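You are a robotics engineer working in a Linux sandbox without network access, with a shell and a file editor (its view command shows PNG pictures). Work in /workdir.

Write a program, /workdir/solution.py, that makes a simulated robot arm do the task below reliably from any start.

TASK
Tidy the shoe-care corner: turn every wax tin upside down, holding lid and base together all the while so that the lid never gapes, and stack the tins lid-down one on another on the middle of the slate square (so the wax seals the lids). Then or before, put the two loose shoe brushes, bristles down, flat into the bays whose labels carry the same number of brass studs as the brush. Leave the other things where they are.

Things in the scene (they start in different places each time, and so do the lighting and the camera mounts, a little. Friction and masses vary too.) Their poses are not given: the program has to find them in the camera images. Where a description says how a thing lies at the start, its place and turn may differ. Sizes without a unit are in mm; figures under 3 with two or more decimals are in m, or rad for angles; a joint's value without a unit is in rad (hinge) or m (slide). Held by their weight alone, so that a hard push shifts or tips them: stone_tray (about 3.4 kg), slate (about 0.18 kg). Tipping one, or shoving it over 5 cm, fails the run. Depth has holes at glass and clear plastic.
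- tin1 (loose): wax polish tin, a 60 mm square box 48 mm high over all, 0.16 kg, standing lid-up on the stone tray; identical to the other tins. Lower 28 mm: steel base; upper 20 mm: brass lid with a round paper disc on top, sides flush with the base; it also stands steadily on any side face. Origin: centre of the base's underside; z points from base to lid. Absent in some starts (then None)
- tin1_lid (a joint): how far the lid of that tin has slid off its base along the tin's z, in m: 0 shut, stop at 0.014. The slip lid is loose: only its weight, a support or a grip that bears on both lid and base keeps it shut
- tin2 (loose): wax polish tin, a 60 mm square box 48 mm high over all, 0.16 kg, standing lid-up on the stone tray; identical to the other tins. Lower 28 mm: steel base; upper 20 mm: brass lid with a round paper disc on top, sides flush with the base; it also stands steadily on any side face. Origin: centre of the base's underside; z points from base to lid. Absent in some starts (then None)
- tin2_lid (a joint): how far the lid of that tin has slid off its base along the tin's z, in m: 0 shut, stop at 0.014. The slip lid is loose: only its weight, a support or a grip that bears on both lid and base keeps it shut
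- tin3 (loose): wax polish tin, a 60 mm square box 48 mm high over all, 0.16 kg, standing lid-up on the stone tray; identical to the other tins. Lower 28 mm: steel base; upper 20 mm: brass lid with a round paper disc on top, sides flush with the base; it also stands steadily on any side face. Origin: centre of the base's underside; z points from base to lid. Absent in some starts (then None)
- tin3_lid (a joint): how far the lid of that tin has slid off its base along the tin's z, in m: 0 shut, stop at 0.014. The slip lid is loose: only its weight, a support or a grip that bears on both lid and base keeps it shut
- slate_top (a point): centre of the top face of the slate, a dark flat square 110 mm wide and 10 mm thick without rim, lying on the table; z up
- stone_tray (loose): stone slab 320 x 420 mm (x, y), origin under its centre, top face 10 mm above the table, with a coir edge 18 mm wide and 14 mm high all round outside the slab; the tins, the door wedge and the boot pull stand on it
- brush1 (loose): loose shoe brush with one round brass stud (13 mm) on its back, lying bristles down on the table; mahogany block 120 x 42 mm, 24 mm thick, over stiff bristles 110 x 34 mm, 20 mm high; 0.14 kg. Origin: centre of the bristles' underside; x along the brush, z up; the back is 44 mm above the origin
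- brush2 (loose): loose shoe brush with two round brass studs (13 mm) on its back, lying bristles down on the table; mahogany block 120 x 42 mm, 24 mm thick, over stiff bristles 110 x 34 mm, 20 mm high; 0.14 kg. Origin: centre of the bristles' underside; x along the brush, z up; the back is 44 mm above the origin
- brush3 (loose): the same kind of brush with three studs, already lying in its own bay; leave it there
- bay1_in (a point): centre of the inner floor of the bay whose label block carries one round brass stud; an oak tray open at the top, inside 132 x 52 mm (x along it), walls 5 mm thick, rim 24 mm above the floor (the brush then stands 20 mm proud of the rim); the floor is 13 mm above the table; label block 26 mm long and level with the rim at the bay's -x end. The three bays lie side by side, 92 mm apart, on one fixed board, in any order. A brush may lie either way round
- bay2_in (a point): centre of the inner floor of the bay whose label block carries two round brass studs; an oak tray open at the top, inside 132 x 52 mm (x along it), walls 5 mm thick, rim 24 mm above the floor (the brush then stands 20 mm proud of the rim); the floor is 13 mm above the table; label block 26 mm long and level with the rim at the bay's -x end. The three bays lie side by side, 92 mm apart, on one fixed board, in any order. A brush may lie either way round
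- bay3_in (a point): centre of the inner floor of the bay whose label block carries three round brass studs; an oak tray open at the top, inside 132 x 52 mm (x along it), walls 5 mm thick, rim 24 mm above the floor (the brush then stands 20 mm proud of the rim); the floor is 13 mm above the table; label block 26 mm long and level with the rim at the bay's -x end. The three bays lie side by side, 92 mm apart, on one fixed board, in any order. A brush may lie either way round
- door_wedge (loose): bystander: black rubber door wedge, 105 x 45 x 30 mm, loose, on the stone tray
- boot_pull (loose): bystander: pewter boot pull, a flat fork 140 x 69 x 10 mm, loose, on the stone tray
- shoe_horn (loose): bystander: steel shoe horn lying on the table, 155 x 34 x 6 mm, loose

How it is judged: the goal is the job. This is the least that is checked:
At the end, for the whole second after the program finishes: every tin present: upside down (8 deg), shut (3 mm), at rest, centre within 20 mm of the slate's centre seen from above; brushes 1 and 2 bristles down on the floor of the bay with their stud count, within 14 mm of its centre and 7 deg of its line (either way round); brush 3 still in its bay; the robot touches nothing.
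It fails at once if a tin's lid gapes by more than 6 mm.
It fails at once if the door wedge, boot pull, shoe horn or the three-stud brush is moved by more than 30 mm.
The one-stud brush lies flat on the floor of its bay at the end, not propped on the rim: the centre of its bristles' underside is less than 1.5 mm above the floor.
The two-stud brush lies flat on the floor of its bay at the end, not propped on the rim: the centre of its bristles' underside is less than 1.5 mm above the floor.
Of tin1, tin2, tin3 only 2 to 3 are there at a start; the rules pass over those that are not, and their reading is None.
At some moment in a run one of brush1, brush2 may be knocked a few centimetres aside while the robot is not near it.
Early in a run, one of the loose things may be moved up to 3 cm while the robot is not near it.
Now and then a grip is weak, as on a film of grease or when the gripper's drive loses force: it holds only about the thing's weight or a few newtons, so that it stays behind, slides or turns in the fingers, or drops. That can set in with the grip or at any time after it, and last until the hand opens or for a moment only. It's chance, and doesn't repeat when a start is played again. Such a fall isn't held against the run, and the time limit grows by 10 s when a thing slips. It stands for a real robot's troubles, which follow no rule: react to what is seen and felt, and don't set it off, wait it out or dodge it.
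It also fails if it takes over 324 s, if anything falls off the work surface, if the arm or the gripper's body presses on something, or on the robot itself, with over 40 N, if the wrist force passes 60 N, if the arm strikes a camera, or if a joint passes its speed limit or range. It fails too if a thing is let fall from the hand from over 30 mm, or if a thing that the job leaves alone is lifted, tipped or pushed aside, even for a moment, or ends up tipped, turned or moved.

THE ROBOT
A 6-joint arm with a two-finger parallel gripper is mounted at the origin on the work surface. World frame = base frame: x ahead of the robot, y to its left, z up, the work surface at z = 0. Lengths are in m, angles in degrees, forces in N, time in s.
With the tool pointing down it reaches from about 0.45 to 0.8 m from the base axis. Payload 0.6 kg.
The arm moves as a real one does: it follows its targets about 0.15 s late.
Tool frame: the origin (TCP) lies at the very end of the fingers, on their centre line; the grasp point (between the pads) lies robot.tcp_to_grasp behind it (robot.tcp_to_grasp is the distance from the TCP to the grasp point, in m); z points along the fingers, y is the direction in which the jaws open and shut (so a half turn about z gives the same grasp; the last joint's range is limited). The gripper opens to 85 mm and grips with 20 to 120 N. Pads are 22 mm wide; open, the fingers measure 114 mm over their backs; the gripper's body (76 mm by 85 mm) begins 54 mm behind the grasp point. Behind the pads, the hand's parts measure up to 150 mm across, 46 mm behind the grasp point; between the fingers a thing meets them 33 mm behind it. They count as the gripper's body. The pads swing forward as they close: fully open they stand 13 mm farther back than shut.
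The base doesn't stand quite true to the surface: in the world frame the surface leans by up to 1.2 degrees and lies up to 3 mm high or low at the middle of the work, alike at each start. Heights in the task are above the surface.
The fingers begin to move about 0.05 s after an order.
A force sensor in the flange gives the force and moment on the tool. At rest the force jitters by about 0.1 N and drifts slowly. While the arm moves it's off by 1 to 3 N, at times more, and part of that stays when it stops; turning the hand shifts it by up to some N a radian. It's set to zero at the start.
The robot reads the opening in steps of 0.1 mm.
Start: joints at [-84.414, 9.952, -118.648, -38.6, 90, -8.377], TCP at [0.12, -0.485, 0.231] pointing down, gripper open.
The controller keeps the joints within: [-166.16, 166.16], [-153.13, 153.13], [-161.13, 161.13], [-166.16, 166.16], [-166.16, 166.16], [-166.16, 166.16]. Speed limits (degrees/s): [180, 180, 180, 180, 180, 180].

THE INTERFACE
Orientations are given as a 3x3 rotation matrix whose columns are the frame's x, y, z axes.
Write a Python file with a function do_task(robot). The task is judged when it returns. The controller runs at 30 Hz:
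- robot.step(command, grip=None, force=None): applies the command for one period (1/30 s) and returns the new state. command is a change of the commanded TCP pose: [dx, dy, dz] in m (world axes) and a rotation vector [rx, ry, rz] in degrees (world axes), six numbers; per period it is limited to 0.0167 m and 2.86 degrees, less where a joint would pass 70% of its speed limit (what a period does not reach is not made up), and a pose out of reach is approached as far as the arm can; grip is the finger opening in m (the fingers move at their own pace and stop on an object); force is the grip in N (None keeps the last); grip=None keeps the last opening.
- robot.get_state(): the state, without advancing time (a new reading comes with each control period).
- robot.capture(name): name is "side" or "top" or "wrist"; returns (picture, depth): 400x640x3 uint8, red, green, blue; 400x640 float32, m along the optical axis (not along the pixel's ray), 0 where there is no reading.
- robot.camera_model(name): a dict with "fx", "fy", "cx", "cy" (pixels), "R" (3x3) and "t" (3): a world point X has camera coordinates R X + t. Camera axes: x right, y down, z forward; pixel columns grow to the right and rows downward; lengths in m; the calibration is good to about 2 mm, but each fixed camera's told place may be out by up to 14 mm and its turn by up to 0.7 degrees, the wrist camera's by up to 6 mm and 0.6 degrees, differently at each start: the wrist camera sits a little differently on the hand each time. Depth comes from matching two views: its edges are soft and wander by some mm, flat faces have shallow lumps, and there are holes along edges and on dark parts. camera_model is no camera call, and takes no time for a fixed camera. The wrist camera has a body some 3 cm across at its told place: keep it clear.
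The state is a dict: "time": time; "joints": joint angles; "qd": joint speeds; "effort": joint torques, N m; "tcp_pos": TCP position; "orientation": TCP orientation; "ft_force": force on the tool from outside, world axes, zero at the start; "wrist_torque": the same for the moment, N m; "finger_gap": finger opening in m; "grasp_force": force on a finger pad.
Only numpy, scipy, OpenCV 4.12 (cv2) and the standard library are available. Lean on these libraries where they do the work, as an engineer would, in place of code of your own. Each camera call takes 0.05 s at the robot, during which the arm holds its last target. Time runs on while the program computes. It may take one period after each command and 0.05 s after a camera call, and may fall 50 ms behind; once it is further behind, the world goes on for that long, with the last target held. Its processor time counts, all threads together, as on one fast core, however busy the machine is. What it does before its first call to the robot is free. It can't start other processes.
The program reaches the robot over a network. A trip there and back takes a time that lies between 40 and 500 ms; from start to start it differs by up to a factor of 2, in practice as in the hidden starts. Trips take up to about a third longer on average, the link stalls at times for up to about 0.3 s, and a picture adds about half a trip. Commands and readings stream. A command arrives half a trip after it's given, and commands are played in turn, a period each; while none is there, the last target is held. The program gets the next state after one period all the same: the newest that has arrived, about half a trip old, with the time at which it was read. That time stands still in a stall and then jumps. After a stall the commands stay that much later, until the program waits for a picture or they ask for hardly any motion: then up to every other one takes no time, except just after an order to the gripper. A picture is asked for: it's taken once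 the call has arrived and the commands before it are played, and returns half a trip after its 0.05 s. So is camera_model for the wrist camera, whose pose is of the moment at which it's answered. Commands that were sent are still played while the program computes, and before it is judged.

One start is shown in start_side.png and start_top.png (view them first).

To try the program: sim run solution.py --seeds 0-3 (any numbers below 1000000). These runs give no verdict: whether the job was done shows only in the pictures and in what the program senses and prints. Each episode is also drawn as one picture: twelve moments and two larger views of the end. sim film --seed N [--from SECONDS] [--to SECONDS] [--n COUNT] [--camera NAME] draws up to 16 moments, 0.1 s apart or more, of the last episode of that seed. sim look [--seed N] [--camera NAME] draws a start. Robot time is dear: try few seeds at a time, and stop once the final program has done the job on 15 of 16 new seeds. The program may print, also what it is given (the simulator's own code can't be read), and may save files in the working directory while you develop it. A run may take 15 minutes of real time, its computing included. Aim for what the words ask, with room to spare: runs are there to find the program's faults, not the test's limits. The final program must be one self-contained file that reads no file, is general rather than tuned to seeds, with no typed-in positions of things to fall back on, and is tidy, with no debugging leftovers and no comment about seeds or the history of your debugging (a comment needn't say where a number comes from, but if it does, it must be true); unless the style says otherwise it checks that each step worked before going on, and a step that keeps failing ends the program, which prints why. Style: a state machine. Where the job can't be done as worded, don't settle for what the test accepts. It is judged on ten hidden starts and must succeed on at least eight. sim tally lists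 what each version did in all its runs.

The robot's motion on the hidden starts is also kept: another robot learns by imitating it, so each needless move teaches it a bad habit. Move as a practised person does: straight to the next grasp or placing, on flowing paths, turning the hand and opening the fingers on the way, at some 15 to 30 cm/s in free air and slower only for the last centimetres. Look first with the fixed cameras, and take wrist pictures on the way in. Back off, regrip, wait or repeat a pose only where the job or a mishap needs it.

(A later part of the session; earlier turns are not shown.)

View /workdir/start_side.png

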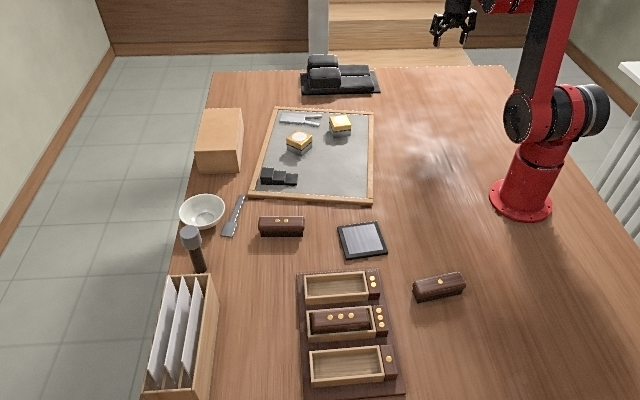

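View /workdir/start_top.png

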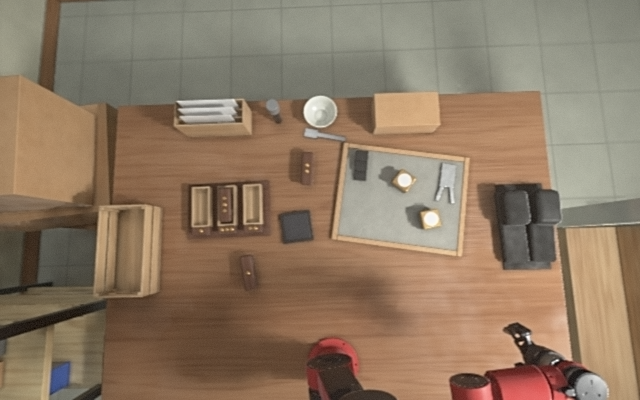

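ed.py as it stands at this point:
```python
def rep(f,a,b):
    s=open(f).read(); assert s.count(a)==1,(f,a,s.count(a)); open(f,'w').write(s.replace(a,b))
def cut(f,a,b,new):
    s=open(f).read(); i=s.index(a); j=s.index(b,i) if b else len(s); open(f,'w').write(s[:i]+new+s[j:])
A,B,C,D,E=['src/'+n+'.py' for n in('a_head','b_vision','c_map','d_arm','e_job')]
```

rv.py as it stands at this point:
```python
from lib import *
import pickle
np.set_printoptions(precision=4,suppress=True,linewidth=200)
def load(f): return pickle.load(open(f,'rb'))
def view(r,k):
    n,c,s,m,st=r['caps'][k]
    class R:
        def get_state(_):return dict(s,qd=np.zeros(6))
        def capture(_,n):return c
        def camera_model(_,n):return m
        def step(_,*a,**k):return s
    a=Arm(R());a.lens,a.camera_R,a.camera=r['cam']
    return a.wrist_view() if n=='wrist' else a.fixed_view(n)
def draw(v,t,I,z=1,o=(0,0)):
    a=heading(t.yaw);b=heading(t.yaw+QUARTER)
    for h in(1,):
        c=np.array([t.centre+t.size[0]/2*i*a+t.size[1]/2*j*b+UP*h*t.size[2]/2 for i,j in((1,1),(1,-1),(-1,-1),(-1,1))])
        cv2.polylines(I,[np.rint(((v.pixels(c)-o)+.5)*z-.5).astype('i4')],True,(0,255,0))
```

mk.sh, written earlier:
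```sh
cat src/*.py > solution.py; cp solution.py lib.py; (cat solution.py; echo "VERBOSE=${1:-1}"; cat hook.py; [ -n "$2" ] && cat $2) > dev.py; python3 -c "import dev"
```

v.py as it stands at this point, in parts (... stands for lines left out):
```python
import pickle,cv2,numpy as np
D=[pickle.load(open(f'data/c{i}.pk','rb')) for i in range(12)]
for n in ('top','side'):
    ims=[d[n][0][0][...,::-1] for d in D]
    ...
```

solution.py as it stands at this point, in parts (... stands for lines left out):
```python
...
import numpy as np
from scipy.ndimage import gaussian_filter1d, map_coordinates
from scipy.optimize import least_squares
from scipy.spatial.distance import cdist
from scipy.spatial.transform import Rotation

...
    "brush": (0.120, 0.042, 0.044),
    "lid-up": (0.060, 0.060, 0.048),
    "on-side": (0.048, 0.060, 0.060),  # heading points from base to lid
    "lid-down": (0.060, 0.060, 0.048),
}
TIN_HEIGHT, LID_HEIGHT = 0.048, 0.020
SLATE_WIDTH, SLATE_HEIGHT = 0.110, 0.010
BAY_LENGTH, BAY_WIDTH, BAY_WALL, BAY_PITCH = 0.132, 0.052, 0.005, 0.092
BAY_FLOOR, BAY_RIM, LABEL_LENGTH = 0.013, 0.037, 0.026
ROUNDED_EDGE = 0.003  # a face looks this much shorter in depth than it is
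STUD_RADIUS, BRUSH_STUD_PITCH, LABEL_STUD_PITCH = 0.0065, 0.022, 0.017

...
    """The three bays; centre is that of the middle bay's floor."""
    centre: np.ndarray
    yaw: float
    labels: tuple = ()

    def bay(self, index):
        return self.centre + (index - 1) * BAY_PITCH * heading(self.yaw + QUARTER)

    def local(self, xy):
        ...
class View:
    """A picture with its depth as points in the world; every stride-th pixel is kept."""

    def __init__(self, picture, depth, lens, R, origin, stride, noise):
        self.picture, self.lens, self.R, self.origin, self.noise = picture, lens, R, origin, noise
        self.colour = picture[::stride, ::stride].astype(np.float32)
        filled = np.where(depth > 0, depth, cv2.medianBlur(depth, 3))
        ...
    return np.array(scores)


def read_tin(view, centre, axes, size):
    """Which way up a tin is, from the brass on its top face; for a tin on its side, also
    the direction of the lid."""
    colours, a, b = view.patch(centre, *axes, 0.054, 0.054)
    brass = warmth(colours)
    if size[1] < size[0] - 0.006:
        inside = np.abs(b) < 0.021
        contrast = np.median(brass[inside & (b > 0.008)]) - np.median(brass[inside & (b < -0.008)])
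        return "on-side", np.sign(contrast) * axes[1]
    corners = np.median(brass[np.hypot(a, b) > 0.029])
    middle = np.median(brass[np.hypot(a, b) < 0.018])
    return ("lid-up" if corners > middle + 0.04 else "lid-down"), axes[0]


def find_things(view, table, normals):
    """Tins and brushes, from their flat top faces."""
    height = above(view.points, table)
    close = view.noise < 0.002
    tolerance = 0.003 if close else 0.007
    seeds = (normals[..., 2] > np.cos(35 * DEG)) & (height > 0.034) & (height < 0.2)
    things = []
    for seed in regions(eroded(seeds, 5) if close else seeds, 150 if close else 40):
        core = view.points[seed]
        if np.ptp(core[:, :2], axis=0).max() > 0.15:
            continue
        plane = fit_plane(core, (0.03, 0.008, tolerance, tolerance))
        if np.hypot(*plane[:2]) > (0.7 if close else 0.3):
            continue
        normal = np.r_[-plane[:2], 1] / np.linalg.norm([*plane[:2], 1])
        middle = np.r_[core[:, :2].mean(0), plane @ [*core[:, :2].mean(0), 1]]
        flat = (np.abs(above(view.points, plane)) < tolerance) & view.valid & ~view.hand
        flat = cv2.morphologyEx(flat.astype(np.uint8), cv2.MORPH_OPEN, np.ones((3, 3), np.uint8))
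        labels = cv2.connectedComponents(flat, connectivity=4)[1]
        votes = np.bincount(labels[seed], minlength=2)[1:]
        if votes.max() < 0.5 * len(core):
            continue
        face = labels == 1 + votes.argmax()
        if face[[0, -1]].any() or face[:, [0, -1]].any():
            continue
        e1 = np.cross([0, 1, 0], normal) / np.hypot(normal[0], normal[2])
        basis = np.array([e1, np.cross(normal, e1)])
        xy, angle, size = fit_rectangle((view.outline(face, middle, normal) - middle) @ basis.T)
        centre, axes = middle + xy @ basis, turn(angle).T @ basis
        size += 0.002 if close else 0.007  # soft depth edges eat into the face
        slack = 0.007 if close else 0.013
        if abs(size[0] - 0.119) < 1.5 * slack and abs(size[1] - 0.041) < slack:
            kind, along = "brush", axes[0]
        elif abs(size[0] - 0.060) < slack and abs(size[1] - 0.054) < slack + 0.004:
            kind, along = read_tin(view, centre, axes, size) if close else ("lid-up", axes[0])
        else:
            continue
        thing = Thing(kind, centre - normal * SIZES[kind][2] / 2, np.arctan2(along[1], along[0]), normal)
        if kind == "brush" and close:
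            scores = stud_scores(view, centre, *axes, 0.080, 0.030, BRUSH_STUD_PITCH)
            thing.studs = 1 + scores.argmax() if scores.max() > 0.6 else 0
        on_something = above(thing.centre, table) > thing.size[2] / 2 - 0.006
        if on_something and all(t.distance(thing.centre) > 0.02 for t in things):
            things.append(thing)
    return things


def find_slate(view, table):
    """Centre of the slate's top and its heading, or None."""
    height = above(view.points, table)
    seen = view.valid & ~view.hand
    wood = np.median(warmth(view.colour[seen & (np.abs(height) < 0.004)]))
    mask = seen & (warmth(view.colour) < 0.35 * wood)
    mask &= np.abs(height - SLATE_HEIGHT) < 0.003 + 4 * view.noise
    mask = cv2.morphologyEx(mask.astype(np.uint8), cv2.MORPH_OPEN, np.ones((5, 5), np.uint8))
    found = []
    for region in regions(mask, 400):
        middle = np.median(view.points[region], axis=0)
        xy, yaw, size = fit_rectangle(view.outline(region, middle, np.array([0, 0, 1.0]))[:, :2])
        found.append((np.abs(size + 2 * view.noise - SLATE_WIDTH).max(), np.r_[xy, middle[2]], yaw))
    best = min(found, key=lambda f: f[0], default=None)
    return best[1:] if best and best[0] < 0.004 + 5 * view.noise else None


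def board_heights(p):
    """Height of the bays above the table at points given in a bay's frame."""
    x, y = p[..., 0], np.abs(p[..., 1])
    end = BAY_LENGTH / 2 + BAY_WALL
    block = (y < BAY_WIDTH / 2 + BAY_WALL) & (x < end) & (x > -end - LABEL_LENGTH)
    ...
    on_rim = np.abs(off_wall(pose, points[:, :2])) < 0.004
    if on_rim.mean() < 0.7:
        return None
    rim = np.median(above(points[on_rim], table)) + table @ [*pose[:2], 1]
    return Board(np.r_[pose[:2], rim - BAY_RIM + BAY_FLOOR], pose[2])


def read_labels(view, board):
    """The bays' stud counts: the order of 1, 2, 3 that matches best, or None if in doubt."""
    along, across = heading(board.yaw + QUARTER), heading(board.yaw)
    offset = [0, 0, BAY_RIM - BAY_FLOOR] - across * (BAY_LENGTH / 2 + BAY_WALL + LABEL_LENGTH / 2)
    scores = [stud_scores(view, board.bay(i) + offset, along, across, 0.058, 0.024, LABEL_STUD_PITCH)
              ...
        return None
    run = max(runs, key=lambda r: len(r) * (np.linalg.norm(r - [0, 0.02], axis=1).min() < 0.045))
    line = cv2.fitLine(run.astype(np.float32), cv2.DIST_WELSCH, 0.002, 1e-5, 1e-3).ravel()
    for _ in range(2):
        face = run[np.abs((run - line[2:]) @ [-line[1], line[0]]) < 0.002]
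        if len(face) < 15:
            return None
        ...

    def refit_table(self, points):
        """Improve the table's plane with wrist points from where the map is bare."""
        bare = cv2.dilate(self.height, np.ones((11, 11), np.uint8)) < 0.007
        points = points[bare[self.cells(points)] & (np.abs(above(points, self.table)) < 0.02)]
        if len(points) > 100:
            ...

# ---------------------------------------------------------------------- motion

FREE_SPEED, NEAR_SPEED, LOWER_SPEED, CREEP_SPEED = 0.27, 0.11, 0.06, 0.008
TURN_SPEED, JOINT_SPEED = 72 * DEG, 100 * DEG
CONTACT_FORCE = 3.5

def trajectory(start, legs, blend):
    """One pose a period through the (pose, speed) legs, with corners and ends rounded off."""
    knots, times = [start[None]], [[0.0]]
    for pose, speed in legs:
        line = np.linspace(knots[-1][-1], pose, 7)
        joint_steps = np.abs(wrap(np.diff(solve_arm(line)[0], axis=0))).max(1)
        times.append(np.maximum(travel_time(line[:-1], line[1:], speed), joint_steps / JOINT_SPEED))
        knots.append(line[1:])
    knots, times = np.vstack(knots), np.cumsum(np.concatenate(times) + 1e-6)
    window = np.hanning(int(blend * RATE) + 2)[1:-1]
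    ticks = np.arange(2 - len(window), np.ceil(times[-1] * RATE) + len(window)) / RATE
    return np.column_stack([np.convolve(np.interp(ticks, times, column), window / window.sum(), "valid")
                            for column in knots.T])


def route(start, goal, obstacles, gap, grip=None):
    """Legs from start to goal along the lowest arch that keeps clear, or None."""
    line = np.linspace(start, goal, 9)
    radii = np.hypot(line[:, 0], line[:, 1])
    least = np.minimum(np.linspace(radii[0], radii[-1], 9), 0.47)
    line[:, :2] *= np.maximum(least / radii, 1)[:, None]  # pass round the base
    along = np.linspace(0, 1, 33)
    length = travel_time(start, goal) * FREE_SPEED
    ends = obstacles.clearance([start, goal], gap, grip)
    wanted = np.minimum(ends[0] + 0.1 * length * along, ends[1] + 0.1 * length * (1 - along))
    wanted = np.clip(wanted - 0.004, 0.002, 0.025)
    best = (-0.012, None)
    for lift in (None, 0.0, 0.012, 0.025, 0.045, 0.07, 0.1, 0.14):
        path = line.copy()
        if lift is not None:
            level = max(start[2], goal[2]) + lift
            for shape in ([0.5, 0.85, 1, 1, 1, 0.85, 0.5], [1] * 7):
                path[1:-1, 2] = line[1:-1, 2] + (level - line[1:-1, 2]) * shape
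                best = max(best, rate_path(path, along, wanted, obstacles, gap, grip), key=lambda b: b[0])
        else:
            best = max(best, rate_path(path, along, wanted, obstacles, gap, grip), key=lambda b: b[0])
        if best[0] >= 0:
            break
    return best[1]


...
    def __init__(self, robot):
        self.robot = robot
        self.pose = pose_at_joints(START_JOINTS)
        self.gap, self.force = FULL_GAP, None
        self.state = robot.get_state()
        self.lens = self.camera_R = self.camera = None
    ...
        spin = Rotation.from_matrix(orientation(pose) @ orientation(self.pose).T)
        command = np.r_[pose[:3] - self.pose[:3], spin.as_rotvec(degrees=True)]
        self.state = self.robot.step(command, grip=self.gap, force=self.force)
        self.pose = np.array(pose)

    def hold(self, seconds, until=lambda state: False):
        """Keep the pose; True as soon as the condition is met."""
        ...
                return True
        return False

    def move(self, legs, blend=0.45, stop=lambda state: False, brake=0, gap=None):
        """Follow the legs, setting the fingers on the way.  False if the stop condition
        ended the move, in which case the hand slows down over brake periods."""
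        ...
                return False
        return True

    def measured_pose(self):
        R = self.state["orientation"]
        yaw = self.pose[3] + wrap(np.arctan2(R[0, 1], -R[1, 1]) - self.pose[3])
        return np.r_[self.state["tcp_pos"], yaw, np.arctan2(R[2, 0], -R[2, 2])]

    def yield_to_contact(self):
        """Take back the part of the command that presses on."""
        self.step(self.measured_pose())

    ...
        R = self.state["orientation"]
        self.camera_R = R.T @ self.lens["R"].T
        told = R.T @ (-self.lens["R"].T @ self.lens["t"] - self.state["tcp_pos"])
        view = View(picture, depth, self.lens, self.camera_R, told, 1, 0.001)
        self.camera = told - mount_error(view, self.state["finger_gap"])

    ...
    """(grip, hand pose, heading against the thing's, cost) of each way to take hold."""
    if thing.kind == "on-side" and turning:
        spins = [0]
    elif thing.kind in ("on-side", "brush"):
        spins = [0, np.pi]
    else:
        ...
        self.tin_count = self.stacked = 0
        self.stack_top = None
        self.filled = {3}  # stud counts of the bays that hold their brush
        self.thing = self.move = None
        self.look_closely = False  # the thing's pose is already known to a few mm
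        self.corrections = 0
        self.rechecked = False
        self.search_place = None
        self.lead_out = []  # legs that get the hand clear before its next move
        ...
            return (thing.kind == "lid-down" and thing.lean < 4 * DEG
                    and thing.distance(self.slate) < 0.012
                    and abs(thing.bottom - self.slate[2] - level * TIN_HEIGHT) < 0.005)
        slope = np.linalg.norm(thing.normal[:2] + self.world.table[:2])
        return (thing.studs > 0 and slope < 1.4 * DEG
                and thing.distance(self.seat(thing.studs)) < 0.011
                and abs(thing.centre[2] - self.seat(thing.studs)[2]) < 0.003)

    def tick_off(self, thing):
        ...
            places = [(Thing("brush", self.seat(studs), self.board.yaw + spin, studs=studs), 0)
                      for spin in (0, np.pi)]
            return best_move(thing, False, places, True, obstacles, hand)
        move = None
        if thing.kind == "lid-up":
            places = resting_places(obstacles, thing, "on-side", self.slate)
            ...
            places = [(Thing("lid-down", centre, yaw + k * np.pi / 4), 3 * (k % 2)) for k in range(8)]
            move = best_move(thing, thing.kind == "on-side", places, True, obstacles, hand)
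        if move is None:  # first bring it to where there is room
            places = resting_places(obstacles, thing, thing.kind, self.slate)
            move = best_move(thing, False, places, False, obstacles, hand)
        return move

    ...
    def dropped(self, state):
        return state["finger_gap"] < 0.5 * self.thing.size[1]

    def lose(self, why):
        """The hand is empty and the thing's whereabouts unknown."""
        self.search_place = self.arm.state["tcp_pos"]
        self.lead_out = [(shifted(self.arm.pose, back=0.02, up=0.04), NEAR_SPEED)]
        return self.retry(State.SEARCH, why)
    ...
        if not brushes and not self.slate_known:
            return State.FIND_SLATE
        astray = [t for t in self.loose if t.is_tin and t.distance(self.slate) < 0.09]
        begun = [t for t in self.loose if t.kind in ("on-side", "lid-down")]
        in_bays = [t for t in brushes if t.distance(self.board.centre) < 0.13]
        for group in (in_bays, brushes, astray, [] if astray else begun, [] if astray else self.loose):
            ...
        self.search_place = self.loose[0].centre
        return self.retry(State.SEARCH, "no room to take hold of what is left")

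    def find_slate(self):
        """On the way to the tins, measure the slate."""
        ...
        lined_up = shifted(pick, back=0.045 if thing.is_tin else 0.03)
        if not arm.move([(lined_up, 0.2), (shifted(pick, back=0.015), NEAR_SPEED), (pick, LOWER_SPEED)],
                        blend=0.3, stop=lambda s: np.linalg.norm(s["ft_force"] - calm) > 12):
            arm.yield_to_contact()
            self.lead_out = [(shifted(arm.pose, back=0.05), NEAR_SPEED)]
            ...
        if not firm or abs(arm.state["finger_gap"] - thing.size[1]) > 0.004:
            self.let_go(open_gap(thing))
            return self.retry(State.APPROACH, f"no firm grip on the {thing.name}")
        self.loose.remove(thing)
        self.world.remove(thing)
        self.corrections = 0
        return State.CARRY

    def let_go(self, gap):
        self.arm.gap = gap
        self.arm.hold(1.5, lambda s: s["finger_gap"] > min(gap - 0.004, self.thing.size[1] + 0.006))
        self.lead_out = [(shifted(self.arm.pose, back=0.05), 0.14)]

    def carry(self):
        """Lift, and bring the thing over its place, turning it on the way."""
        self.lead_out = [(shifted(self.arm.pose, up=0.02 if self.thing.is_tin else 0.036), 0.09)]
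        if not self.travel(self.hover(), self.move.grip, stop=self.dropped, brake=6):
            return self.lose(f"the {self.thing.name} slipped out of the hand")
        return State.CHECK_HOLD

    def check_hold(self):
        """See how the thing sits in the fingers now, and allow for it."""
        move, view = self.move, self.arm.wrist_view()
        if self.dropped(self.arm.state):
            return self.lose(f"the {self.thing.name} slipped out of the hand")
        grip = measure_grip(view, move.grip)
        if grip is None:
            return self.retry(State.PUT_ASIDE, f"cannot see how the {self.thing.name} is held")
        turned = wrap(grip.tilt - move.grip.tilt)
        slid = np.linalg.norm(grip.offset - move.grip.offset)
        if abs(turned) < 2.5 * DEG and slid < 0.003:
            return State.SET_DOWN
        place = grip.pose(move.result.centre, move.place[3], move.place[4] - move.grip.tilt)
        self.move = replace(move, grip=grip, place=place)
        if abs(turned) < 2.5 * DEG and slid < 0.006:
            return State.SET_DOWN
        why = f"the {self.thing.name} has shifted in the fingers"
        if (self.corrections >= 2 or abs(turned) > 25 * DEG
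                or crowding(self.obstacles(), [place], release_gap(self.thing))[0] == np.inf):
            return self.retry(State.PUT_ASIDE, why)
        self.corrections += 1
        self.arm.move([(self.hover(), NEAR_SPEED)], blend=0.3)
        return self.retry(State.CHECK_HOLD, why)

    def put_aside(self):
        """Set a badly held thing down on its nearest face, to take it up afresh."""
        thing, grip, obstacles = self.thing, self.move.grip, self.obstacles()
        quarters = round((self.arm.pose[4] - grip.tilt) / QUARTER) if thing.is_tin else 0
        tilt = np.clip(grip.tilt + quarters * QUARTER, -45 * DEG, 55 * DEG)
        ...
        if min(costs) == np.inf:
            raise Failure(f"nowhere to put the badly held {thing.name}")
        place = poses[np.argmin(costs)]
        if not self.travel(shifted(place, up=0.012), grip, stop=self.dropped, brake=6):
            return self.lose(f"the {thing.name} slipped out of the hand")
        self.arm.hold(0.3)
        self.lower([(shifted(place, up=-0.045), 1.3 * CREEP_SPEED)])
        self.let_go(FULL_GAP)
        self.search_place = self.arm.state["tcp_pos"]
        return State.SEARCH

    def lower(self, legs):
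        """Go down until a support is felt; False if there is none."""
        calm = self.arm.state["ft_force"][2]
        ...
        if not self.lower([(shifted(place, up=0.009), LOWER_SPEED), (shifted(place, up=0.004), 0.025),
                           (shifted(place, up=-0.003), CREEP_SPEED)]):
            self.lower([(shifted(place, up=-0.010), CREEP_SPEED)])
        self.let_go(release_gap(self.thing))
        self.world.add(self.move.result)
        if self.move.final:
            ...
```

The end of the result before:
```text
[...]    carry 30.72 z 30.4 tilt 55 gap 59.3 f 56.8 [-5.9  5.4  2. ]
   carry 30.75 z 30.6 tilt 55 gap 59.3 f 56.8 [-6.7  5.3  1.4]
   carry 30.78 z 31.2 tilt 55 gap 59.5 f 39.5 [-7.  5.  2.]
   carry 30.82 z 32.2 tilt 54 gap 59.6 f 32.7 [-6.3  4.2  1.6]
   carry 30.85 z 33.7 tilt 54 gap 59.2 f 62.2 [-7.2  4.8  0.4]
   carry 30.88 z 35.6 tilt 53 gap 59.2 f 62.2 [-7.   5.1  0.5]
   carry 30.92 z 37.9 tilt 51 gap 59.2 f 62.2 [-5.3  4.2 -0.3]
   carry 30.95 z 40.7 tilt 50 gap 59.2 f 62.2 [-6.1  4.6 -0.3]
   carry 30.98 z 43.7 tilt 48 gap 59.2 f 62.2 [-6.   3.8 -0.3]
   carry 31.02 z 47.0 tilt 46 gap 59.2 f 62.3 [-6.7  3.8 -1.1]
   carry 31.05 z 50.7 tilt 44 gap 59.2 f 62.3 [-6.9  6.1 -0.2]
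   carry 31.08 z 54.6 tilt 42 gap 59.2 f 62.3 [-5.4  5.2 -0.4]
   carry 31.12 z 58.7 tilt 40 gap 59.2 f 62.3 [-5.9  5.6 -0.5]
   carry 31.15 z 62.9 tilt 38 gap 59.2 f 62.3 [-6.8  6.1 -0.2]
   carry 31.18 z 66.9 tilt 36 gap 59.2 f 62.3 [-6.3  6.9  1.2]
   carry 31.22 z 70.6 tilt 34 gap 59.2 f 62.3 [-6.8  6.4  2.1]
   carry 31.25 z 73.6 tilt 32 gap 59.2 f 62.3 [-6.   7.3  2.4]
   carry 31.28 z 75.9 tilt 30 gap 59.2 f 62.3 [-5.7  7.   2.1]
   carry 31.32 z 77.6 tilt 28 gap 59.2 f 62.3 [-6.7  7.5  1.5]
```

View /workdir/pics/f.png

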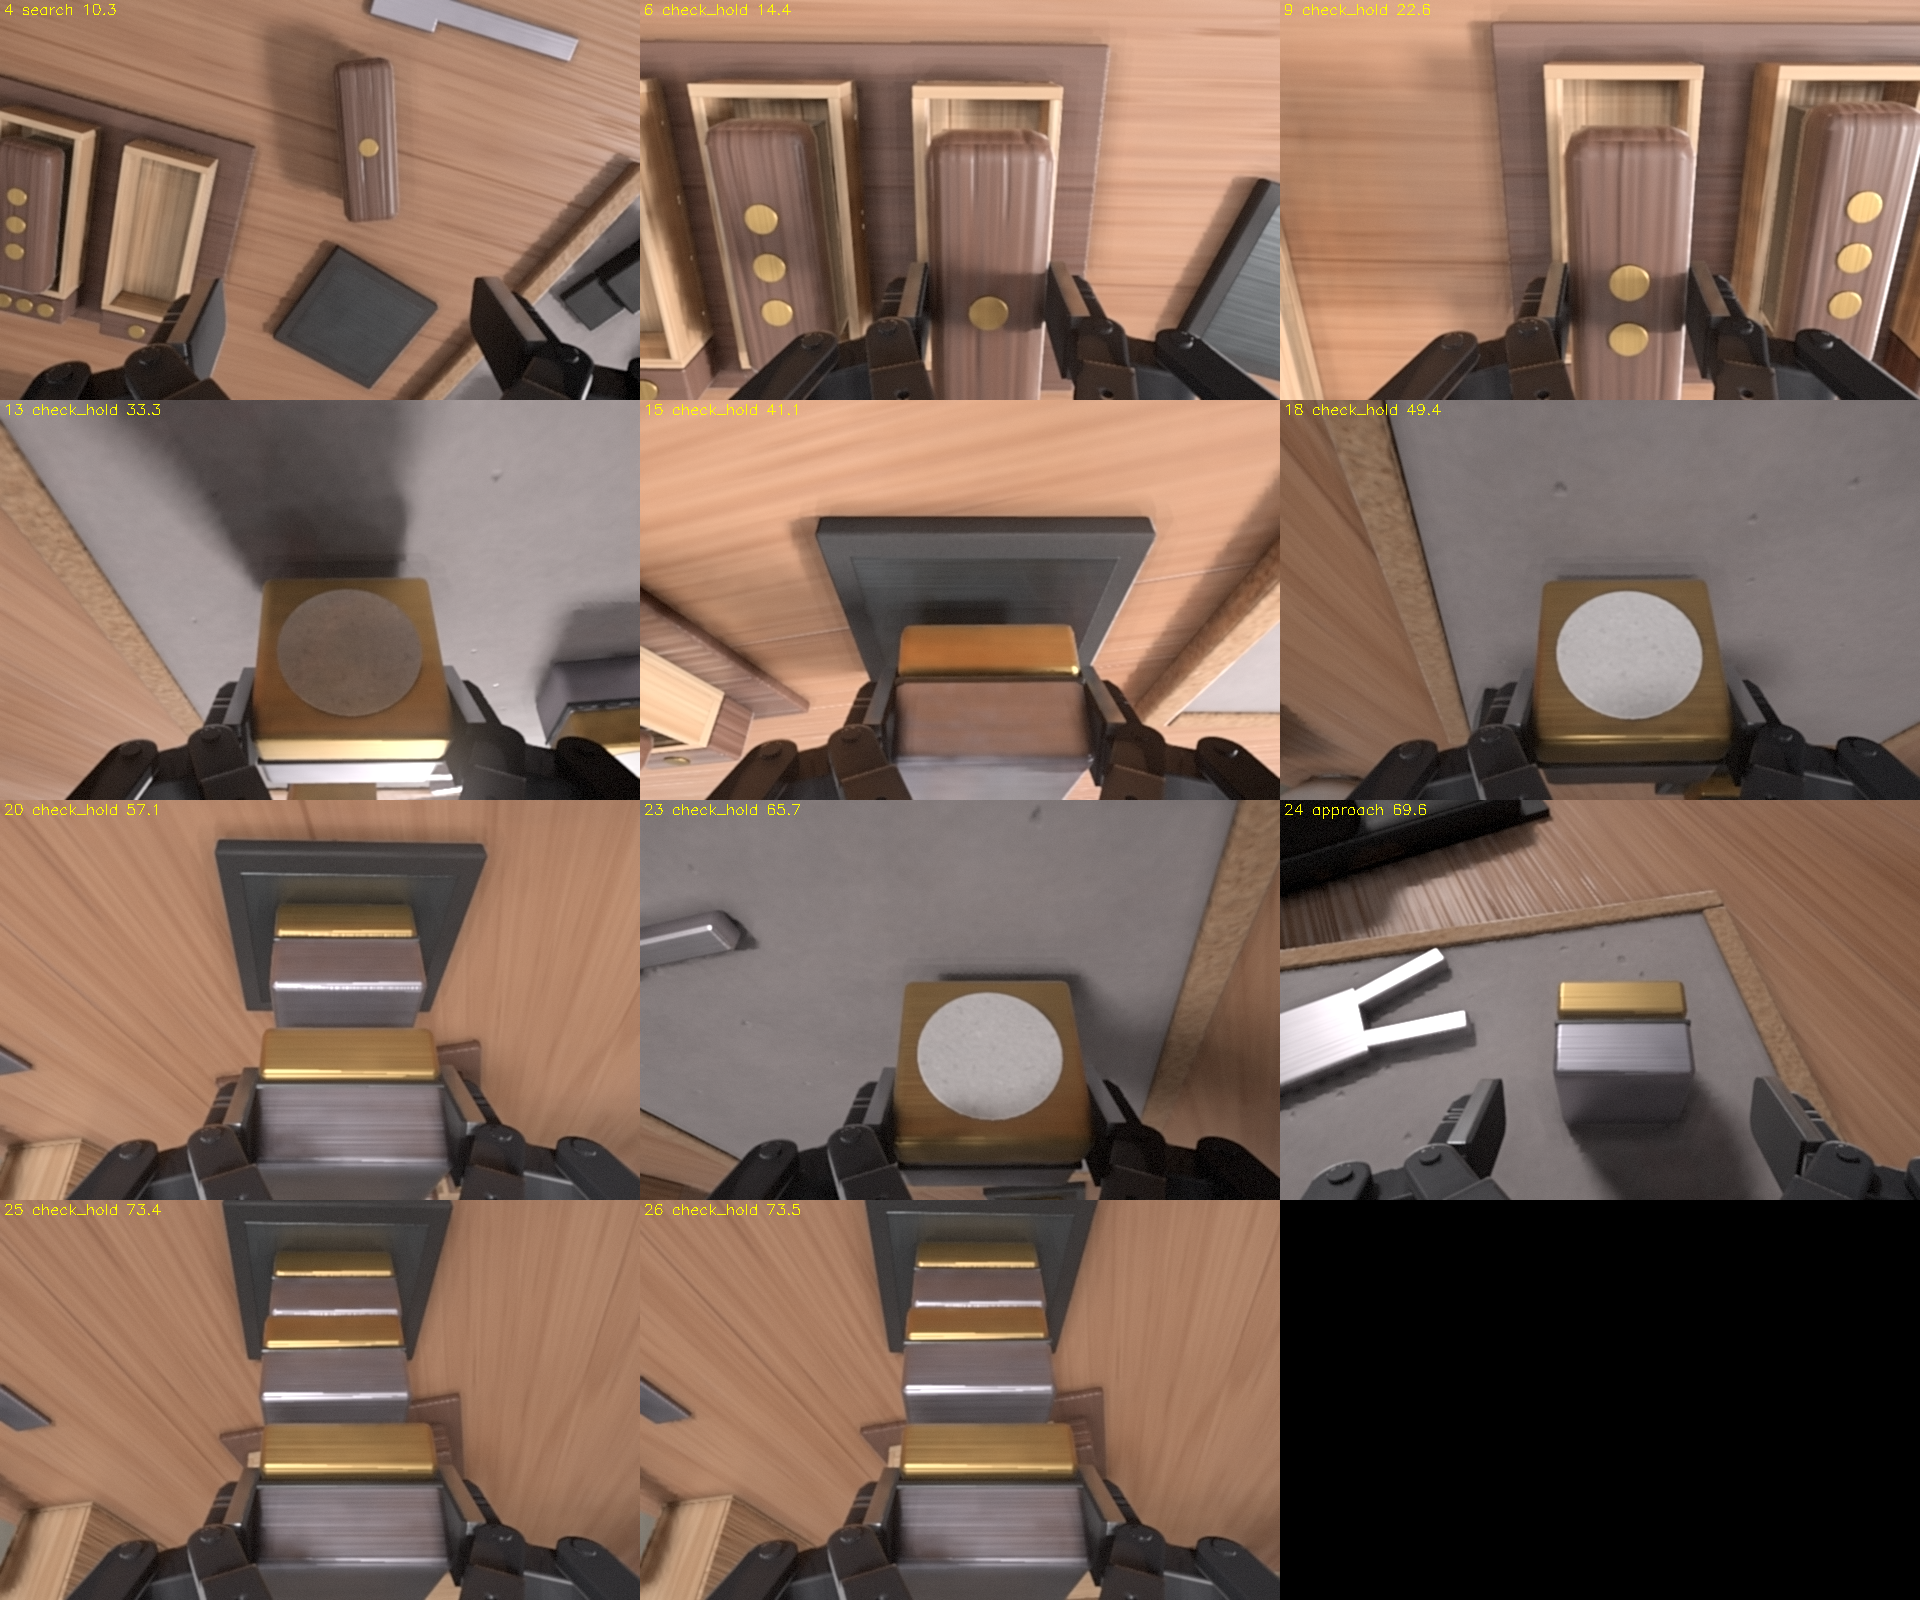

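```bash
cd /workdir; cat > p4.py <<'E'
from ed import *
rep(A,'''    "lid-down": (0.060, 0.060, 0.048),
''','''    "lid-down": (0.060, 0.060, 0.048),
    "ajar": (0.060, 0.048, 0.060),  # on its side, to be squeezed shut between the jaws
''')
rep(A,'ROUNDED_EDGE = 0.003  # a face looks this much shorter in depth than it is','ROUNDED_EDGE = 0.0025  # in depth, a face ends about this much short of its far edge')
cut(B,'def read_tin','def find_slate','''def read_tin(view, centre, axes, size):
    """How a tin lies, from the shape of its top face and the brass on it; and its heading."""
    colours, a, b = view.patch(centre, *axes, 0.054, 0.054)
    brass = warmth(colours)
    contrasts = [np.median(brass[(np.abs(q) < 0.021) & (p > 0.012)])
                 - np.median(brass[(np.abs(q) < 0.021) & (p < -0.012)]) for p, q in ((a, b), (b, a))]
    oblong = size[1] < size[0] - 0.007
    k = 1 if oblong else int(np.argmax(np.abs(contrasts)))
    if oblong or abs(contrasts[k]) > 0.15:
        if size[k] > TIN_HEIGHT + 0.004:
            return "ajar", axes[1 - k]
        return "on-side", np.sign(contrasts[k]) * axes[k]
    corners = np.median(brass[np.hypot(a, b) > 0.029])
    middle = np.median(brass[np.hypot(a, b) < 0.018])
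    return ("lid-up" if corners > middle + 0.04 else "lid-down"), axes[0]


def measure_face(view, seed, plane, bridge):
    """Centre, axes (long, short, normal) and size of the flat face around a seed region,
    joining parts up to bridge pixels apart; None if the picture does not show it whole."""
    tolerance = 0.003 if view.close else 0.008
    flat = (np.abs(above(view.points, plane)) < tolerance) & view.valid & ~view.hand
    whole = cv2.morphologyEx(flat.astype(np.uint8), cv2.MORPH_OPEN, np.ones((3, 3), np.uint8))
    whole = cv2.morphologyEx(whole, cv2.MORPH_CLOSE, np.ones((bridge, bridge), np.uint8))
    labels = cv2.connectedComponents(whole, connectivity=4)[1]
    votes = np.bincount(labels[seed], minlength=2)[1:]
    face = labels == 1 + votes.argmax()
    if votes.max() < 0.5 * seed.sum() or face[[0, -1]].any() or face[:, [0, -1]].any():
        return None
    inner = view.points[eroded(face, 7) & flat]
    if view.close and len(inner) > 100:
        plane = fit_plane(inner, (0.05, 0.002, 0.001, 0.001))
    normal = np.r_[-plane[:2], 1] / np.linalg.norm([*plane[:2], 1])
    middle = view.points[seed].mean(0).astype(float)
    middle[2] -= above(middle, plane)
    e1 = np.cross([0, 1, 0], normal) / np.hypot(normal[0], normal[2])
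    basis = np.array([e1, np.cross(normal, e1)])
    xy, angle, size = fit_rectangle((view.outline(face, middle, normal) - middle) @ basis.T)
    # Soft depth edges eat into a face, most on the side away from the camera.
    sight = (middle - view.origin) / np.linalg.norm(middle - view.origin)
    centre = middle + (xy + 0.003 * basis @ sight) @ basis
    return centre, np.vstack([turn(angle).T @ basis, normal]), size + (0.0035 if view.close else 0.008)


def find_things(view, table, normals):
    """Tins and brushes, from their flat top faces."""
    height = above(view.points, table)
    seeds = (normals[..., 2] > np.cos(35 * DEG)) & (height > 0.034) & (height < 0.2)
    slack = 0.007 if view.close else 0.013
    things = []
    for seed in regions(eroded(seeds, 5), 80) if view.close else regions(seeds, 30):
        core = view.points[seed]
        if np.ptp(core[:, :2], axis=0).max() > 0.15:
            continue
        if view.close:
            plane = fit_plane(core, (0.03, 0.008, 0.003, 0.002))
        else:
            plane = table + [0, 0, np.percentile(height[seed], 65)]
        face = measure_face(view, seed, plane, 1) if np.hypot(*plane[:2]) < 0.7 else None
        if face and view.close and abs(face[2][0] - 0.060) < slack and face[2][1] < 0.036:
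            face = measure_face(view, seed, plane, 23)  # perhaps half of a tin that is ajar
        if not face:
            continue
        centre, axes, size = face
        if abs(size[0] - 0.119) < 1.5 * slack and abs(size[1] - 0.041) < slack:
            kind, along = "brush", axes[0]
        elif abs(size[0] - 0.060) < slack and abs(size[1] - 0.055) < slack + 0.004:
            kind, along = read_tin(view, centre, axes[:2], size) if view.close else ("lid-up", axes[0])
        else:
            continue
        thing = Thing(kind, centre - axes[2] * SIZES[kind][2] / 2, np.arctan2(along[1], along[0]), axes[2])
        if kind == "brush" and view.close:
            scores = stud_scores(view, centre, *axes[:2], 0.080, 0.030, BRUSH_STUD_PITCH)
            thing.studs = 1 + int(scores.argmax()) if scores.max() > 0.6 else 0
        above_table = above(thing.centre, table) > thing.size[2] / 2 - 0.006
        if above_table and all(t.distance(thing.centre) > 0.02 for t in things):
            things.append(thing)
    return things


''')
rep(B,'origin, stride, noise):','origin, stride, close):')
rep(B,'self.origin, self.noise = picture, lens, R, origin, noise','self.origin = picture, lens, R, origin\n        self.close = close  # from the wrist: fine enough for slopes, colours and studs')
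rep(B,'< 0.003 + 4 * view.noise','< (0.007 if view.close else 0.015)')
rep(B,'np.abs(size + 2 * view.noise - SLATE_WIDTH)','np.abs(size - SLATE_WIDTH)')
rep(B,'0.004 + 5 * view.noise else','(0.009 if view.close else 0.022) else')
rep(D,'1, 0.003)','1, False)');rep(D,'told, 1, 0.001)','told, 1, True)');rep(D,'2, 0.001)','2, True)')
cut(B,"    rim = np.median(above",'\n\ndef read_labels','''    rim = fit_plane(points[on_rim], (0.01, 0.003, 0.002))
    return Board(np.r_[pose[:2], rim @ [*pose[:2], 1] - BAY_RIM + BAY_FLOOR], pose[2], rim[:2])
''')
rep(A,'    labels: tuple = ()\n','    slope: tuple = (0.0, 0.0)\n    labels: tuple = ()\n')
rep(A,'        return self.centre + (index - 1) * BAY_PITCH * heading(self.yaw + QUARTER)','        offset = (index - 1) * BAY_PITCH * heading(self.yaw + QUARTER)\n        return self.centre + offset + UP * (offset[:2] @ self.slope)')
rep(E,'self.world.table[:2])\n        return (thing.studs > 0 and slope < 1.4','self.board.slope)\n        return (thing.studs > 0 and slope < 1.3')
rep(E,'and abs(thing.centre[2] - self.seat(thing.studs)[2]) < 0.003)','and -0.005 < thing.centre[2] - self.seat(thing.studs)[2] < 0.0015)')
rep(C,'cv2.dilate(self.height, np.ones((11, 11), np.uint8)) < 0.007','cv2.dilate(cv2.blur(self.height, (5, 5)), np.ones((9, 9), np.uint8)) < 0.006')
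cut(D,'def route(','class Arm','''def route(start, goal, obstacles, gap, grip=None):
    """Legs from start to goal along the lowest arch that keeps clear, or None."""
    along = np.linspace(0, 1, 25)
    line = start + along[:, None] * (goal - start)
    radii = np.hypot(line[:, 0], line[:, 1])
    least = np.minimum(np.interp(along, [0, 1], radii[[0, -1]]), 0.47)
    line[:, :2] *= np.maximum(least / radii, 1)[:, None]  # pass round the base
    lifts = np.r_[np.arange(0, 0.05, 0.007), np.arange(0.05, 0.2, 0.015)]
    poses = line[:, None] + lifts[:, None] * [0, 0, 1, 0, 0]
    free = obstacles.clearance(poses.reshape(-1, 5), gap, grip).reshape(poses.shape[:2])
    # Near its ends the path need not be roomier than the ends themselves.
    length = travel_time(start, goal) * FREE_SPEED
    wanted = np.minimum(free[0, 0] + 0.15 * length * along, free[-1, 0] + 0.15 * length * (1 - along))
    enough = free >= np.clip(wanted - 0.005, 0.003, 0.018 if grip else 0.025)[:, None]
    if not enough[1:-1].any(1).all():
        return None
    needed = np.r_[0, lifts[enough[1:-1].argmax(1)], 0]
    hull = ConvexHull(np.r_[np.c_[along, needed], [[0.5, -1]]]).vertices
    hull = np.sort(hull[hull < len(along)])
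    line[:, 2] += np.interp(along, along[hull], needed[hull])
    return [(pose, FREE_SPEED) for pose in line[1:]] if solve_arm(line[1:])[1].all() else None


''')
rep(A,'from scipy.spatial.distance','from scipy.spatial import ConvexHull\nfrom scipy.spatial.distance')
rep(D,'''    for pose, speed in legs:
        line = np.linspace(knots[-1][-1], pose, 7)
        joint_steps = np.abs(wrap(np.diff(solve_arm(line)[0], axis=0))).max(1)
        times.append(np.maximum(travel_time(line[:-1], line[1:], speed), joint_steps / JOINT_SPEED))
        knots.append(line[1:])
    knots, times = np.vstack(knots), np.cumsum(np.concatenate(times) + 1e-6)
''','''    knots = np.array([start] + [pose for pose, _ in legs])
    speeds = np.array([speed for _, speed in legs])
    joint_steps = np.abs(wrap(np.diff(solve_arm(knots)[0], axis=0))).max(1)
    durations = np.maximum(travel_time(knots[:-1], knots[1:], speeds), joint_steps / JOINT_SPEED)
    times = np.r_[0, np.cumsum(durations + 1e-6)]
''')
rep(D,'    knots, times = [start[None]], [[0.0]]\n','')
rep(D,'0.27, 0.11, 0.06, 0.008','0.27, 0.11, 0.05, 0.008')
rep(D,'''    def yield_to_contact(self):
        """Take back the part of the command that presses on."""''','''    def halt(self):
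        """Stay where the hand is, taking back what has been commanded beyond."""''')
s=open(E).read().replace('yield_to_contact','halt');open(E,'w').write(s)
# planning
rep(E,'thing.kind in ("on-side", "brush")','thing.kind in ("on-side", "ajar", "brush")')
rep(E,'''        move = None
        if thing.kind == "lid-up":''','''        if thing.kind == "ajar":
            places = [(replace(thing, yaw=thing.yaw + spin), 0) for spin in (0, np.pi)]
            move = best_move(thing, False, places, False, obstacles, hand)
        elif thing.kind == "lid-up":''')
rep(E,'''            places = resting_places(obstacles, thing, thing.kind, self.slate)
''','''            places = [(result, cost + 10) for result, cost
                      in resting_places(obstacles, thing, thing.kind, self.slate)]
''')
rep(E,'t.kind in ("on-side", "lid-down")]','t.kind != "lid-up"]')
rep(E,'''        self.loose.remove(thing)
        self.world.remove(thing)
        self.corrections = 0
        return State.CARRY
''','''        if thing.kind == "ajar":
            self.let_go(FULL_GAP)
            return self.retry(State.APPROACH, "a tin's lid was ajar and has been squeezed shut")
        self.firm_force, self.weakened, self.corrections = 0.0, False, 0
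        return State.CARRY
''')
cut(E,'    def carry(self)','    def check_hold','''    def carry(self):
        """Lift, and bring the thing over its place, turning it on the way."""
        arm, thing, ground = self.arm, self.thing, self.arm.pose

        def still_low():
            return arm.pose[2] < ground[2] + 0.012

        def trouble(state):
            return self.weak(state) and still_low() or self.dropped(state)

        self.loose.remove(thing)
        self.world.remove(thing)
        self.lead_out = [(shifted(ground, up=0.004), 0.025),
                         (shifted(ground, up=0.02 if thing.is_tin else 0.042), NEAR_SPEED)]
        if self.travel(self.hover(), self.move.grip, stop=trouble):
            return State.CHECK_HOLD
        if not self.weak(arm.state) or self.dropped(arm.state):
            return self.lose(f"the {thing.name} slipped out of the hand")
        # Lifting on would pull a lid off its base, or lose the thing further up.
        arm.gap = open_gap(thing)
        arm.halt()
        self.let_go(open_gap(thing))
        self.loose.append(thing)
        self.world.add(thing)
        self.look_closely = True
        return self.retry(State.APPROACH, f"the grip on the {thing.name} gave way at the lift")

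''')
rep(E,'if not self.weak(arm.state) or self.dropped(arm.state):','if self.dropped(arm.state):')
rep(E,'''    def lose(self, why):
        """The hand is empty and the thing's whereabouts unknown."""
''','''    def weak(self, state):
        """Whether the pads press less than they have done in this grip."""
        self.firm_force = max(self.firm_force, state["grasp_force"])
        weak = state["grasp_force"] < 0.75 * self.firm_force
        self.weakened |= weak
        return weak

    def lose(self, why):
        """The hand is empty and the thing's whereabouts unknown."""
        self.arm.brake()
''')
rep(E,', stop=self.dropped, brake=6)',', stop=self.dropped)')
rep(E,'        self.corrections = 0\n        self.rechecked','        self.firm_force, self.weakened, self.corrections = 0.0, False, 0  # of the present grip\n        self.rechecked')
cut(D,'    def move(self','    def measured_pose','''    def move(self, legs, blend=0.45, stop=lambda state: False, gap=None):
        """Follow the legs, setting the fingers on the way; False if the stop condition ends it."""
        poses = trajectory(self.pose, legs, blend)
        for i, pose in enumerate(poses):
            if gap is not None and i == len(poses) // 3:
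                self.gap = gap
            self.step(pose)
            if stop(self.state):
                return False
        return True

    def brake(self):
        """Come to rest smoothly after a move was cut short."""
        for share in np.arange(4, 0, -1):
            self.step(self.pose + self.velocity * share / (share + 1))

''')
rep(D,'        self.pose = np.array(pose)\n','        self.pose, self.velocity = np.array(pose), pose - self.pose\n')
rep(D,'        self.gap, self.force = FULL_GAP','        self.velocity = np.zeros(5)  # of the commanded pose, per period\n        self.gap, self.force = FULL_GAP')
cut(E,'    def check_hold','    def put_aside','''    def check_hold(self):
        """See how the thing sits in the fingers now, and allow for it."""
        move, view = self.move, self.arm.wrist_view()
        if self.dropped(self.arm.state):
            return self.lose(f"the {self.thing.name} slipped out of the hand")
        grip = measure_grip(view, move.grip)
        if grip is None:
            return self.retry(State.PUT_ASIDE, f"cannot see how the {self.thing.name} is held")
        turned = abs(wrap(grip.tilt - move.grip.tilt))
        slid = np.linalg.norm(grip.offset - move.grip.offset)
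        if turned < 2.5 * DEG and slid < 0.003:
            return State.SET_DOWN
        place = grip.pose(move.result.centre, move.place[3], move.place[4] - move.grip.tilt)
        self.move = replace(move, grip=grip, place=place)
        if turned < 2.5 * DEG and slid < 0.006:
            return State.SET_DOWN
        why = f"the {self.thing.name} has shifted in the fingers"
        if (self.corrections >= 2 or turned > 25 * DEG
                or crowding(self.obstacles(), [place], release_gap(self.thing))[0] == np.inf):
            return self.retry(State.PUT_ASIDE, why)
        self.corrections, self.weakened = self.corrections + 1, True
        hover = self.hover()
        hover[2] = max(hover[2], self.arm.pose[2])
        self.arm.move([(hover, NEAR_SPEED)], blend=0.3)
        return self.retry(State.CHECK_HOLD, why)

''')
rep(E,'''        self.lower([(shifted(place, up=-0.045), 1.3 * CREEP_SPEED)])
''','''        self.lower([(shifted(place, up=-0.045), 1.3 * CREEP_SPEED)], self.dropped)
''')
cut(E,'    def lower(self','        self.let_go(release_gap','''    def lower(self, legs, give_up):
        """Go down until a support is felt; False if there is none, or on giving up."""
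        calm, felt = self.arm.state["ft_force"][2], False

        def stop(state):
            nonlocal felt
            felt = state["ft_force"][2] - calm > CONTACT_FORCE
            return felt or give_up(state)

        if not self.arm.move(legs, blend=0.2, stop=stop) or self.arm.hold(0.25, stop):
            self.arm.halt()
        return felt

    def set_down(self):
        """Lower until the thing is felt to rest, and let go."""
        place = self.move.place
        slow_from = 0.010 if self.weakened else 0.003
        legs = [(shifted(place, up=slow_from + 0.005), LOWER_SPEED), (shifted(place, up=slow_from), 0.025),
                (shifted(place, up=-0.004), CREEP_SPEED)]
        if not self.lower(legs, self.weak):
            self.lower([(shifted(place, up=-0.007), CREEP_SPEED)], self.dropped)
''')
rep(B,'''    for _ in range(2):
        face = run[''','''    for _ in range(2):
        face = run[''')
E
python3 p4.py; sh mk.sh
cat > t6.py <<'E'
from rv import *
import lib,glob
n=0;S={'top':[], 'side':[]}
for i in range(12):
    d=load(f'data/c{i}.pk')
    for nm in('top','side'):
        c,m=d[nm];v=View(*c,m,m['R'].T,-m['R'].T@m['t'],1,False);tb=table_plane(v)
        print(nm,''.join(t.kind[0]+'%d '%(above(t.centre,tb)*1000-t.size[2]*500) for t in find_things(v,tb,v.normals())),bool(find_slate(v,tb)),end=' | ')
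    print()
rt=lib.read_tin
def r2(v,c,a,s):
    o=rt(v,c,a,s);col,p,q=v.patch(c,*a,.054,.054);w=warmth(col);print('     ',o[0],np.round(s*1000,1),'%.2f %.2f'%(np.median(w[q>.012])-np.median(w[q<-.012]),np.median(w[np.hypot(p,q)>.029])-np.median(w[np.hypot(p,q)<.018])));return o
lib.read_tin=r2
for f in sorted(glob.glob('data/r*.pk')):
    r=load(f)
    for k,c in enumerate(r['caps']):
        if c[0]!='wrist':
            v=view(r,k);tb=table_plane(v);print(f,c[0],c[4],''.join(t.kind[0]+'%d '%(above(t.centre,tb)*1000-t.size[2]*500) for t in find_things(v,tb,v.normals())))
        elif c[4] in('approach','verify') and f.endswith('456.pk'):
            v=view(r,k);print(k,[(t.kind,round(t.lean/DEG,1)) for t in find_things(v,r['table'],v.normals())])
d=load('data/c11.pk')
class R:
    def get_state(s):return d['s']
    def capture(s,n):return d[n][0]
    def camera_model(s,n):return d[n][1]
j=Job(R());j.survey();t=[t for t in j.loose if t.distance(np.array([.503,-.347]))<.02][0];o=j.obstacles(t)
for g,p,_,_ in pick_options(t,True):
    q,ok,_=solve_arm(p[None]);print(np.round(p[3:]/DEG),np.round(q/DEG),ok,o.clearance([p,shifted(p,back=.05)],.085,at_work=True))
E
python3 t6.py
```

```text
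top b0 l8 b11 l10 b0  True | side l9 b0 b12 b0  True | 
top b0 l9 b12 l10 l10 b0  True | side l10 l6 l7 b0 b13 b0  True | 
top b0 b13 l8 l10 l10 b1  True | side l8 l10 l9 l-4 b0 b0 b13  True | 
top b-2 l9 b12 l12 b1  True | side l9 l9 b0 b0 b12  True | 
top b-1 l9 b12 l8 b0  True | side l4 l10 b-1 b0 b12  True | 
top b-2 l7 b12 l11 b0  True | side l3 l6 b-2 b0 b11  True | 
top b0 b13 l9 l11 l10 b3  True | side l10 l6 l14 b0 b0 b12  True | 
top b-1 l8 b11 l10 l10 b0  True | side l8 l5 l9 b-1 b14 b0  True | 
top b-1 l9 b12 l11 b0  True | side l7 l8 b-2 b13 b0  True | 
top l9 b0 b11 l10 l10 b0  True | side l10 l8 l8 b0 b-1 b12  True | 
top b0 l10 b10 l11 b0  True | side l9 l8 b0 b1 b14  True | 
top b0 l9 b11 l10 l9 b0  False | side l6 l9 l8 b-1 b1 b12  True | 
data/r15073399.pk top survey b0 l9 b13 l12 b0 
data/r15207248.pk top survey b-2 l8 b11 l9 b-1 
data/r15207248.pk top final_check b10 l59 
data/r15207248.pk side final_check l59 b12 b12 b12 
data/r15213071.pk top survey b-1 l9 b12 l8 b0 
data/r15213071.pk top final_check b12 b12 b11 l56 
data/r15221855.pk top survey b0 l10 b12 l10 l11 b-1 
data/r15221855.pk top survey b0 l10 b12 l10 l10 b-1 
data/r15221855.pk top final_check b11 b11 b11 
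data/r15230456.pk top survey b0 b12 l8 l11 l10 b1 
3 [('brush', np.float64(0.3))]
5 [('brush', np.float64(0.3))]
7 [('brush', np.float64(0.2)), ('brush', np.float64(0.3))]
8 [('brush', np.float64(0.4))]
10 [('brush', np.float64(0.3)), ('brush', np.float64(0.5))]
      lid-up [59.1 58.2] 0.00 0.28
12 [('lid-up', np.float64(0.8))]
      on-side [59.5 48.5] -0.30 0.04
14 [('on-side', np.float64(0.5))]
      lid-down [60.6 58.6] 0.01 0.01
16 [('lid-down', np.float64(0.6))]
      lid-up [58.4 58. ] -0.09 0.22
17 [('lid-up', np.float64(0.6))]
      on-side [59.5 47.9] 0.23 0.05
19 [('on-side', np.float64(0.1))]
      lid-down [59.7 58. ] -0.00 0.01
21 [('lid-down', np.float64(0.7))]
      ajar [59.2 58.2] 0.02 0.27
22 [('ajar', np.float64(0.4))]
      on-side [59.1 48.7] 0.29 0.02
      on-side [59.4 50.6] 0.30 0.04
24 [('on-side', np.float64(0.3))]
      lid-down [59.8 58.1] 0.00 0.00
27 [('lid-down', np.float64(0.9)), ('brush', np.float64(5.1))]
      lid-down [59.9 58.1] 0.00 0.00
28 [('lid-down', np.float64(0.6)), ('brush', np.float64(0.7))]
data/r15230456.pk top final_check b10 b14 b10 l103 
0.0 s: the top camera does not show all of the things
Traceback (most recent call last):
  File "/workdir/t6.py", line 26, in <module>
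    j=Job(R());j.survey();t=[t for t in j.loose if t.distance(np.array([.503,-.347]))<.02][0];o=j.obstacles(t)
                            ~~~~~~~~~~~~~~~~~~~~~~~~~~~~~~~~~~~~~~~~~~~~~~~~~~~~~~~~~~~~~~^^^
IndexError: list index out of range
```

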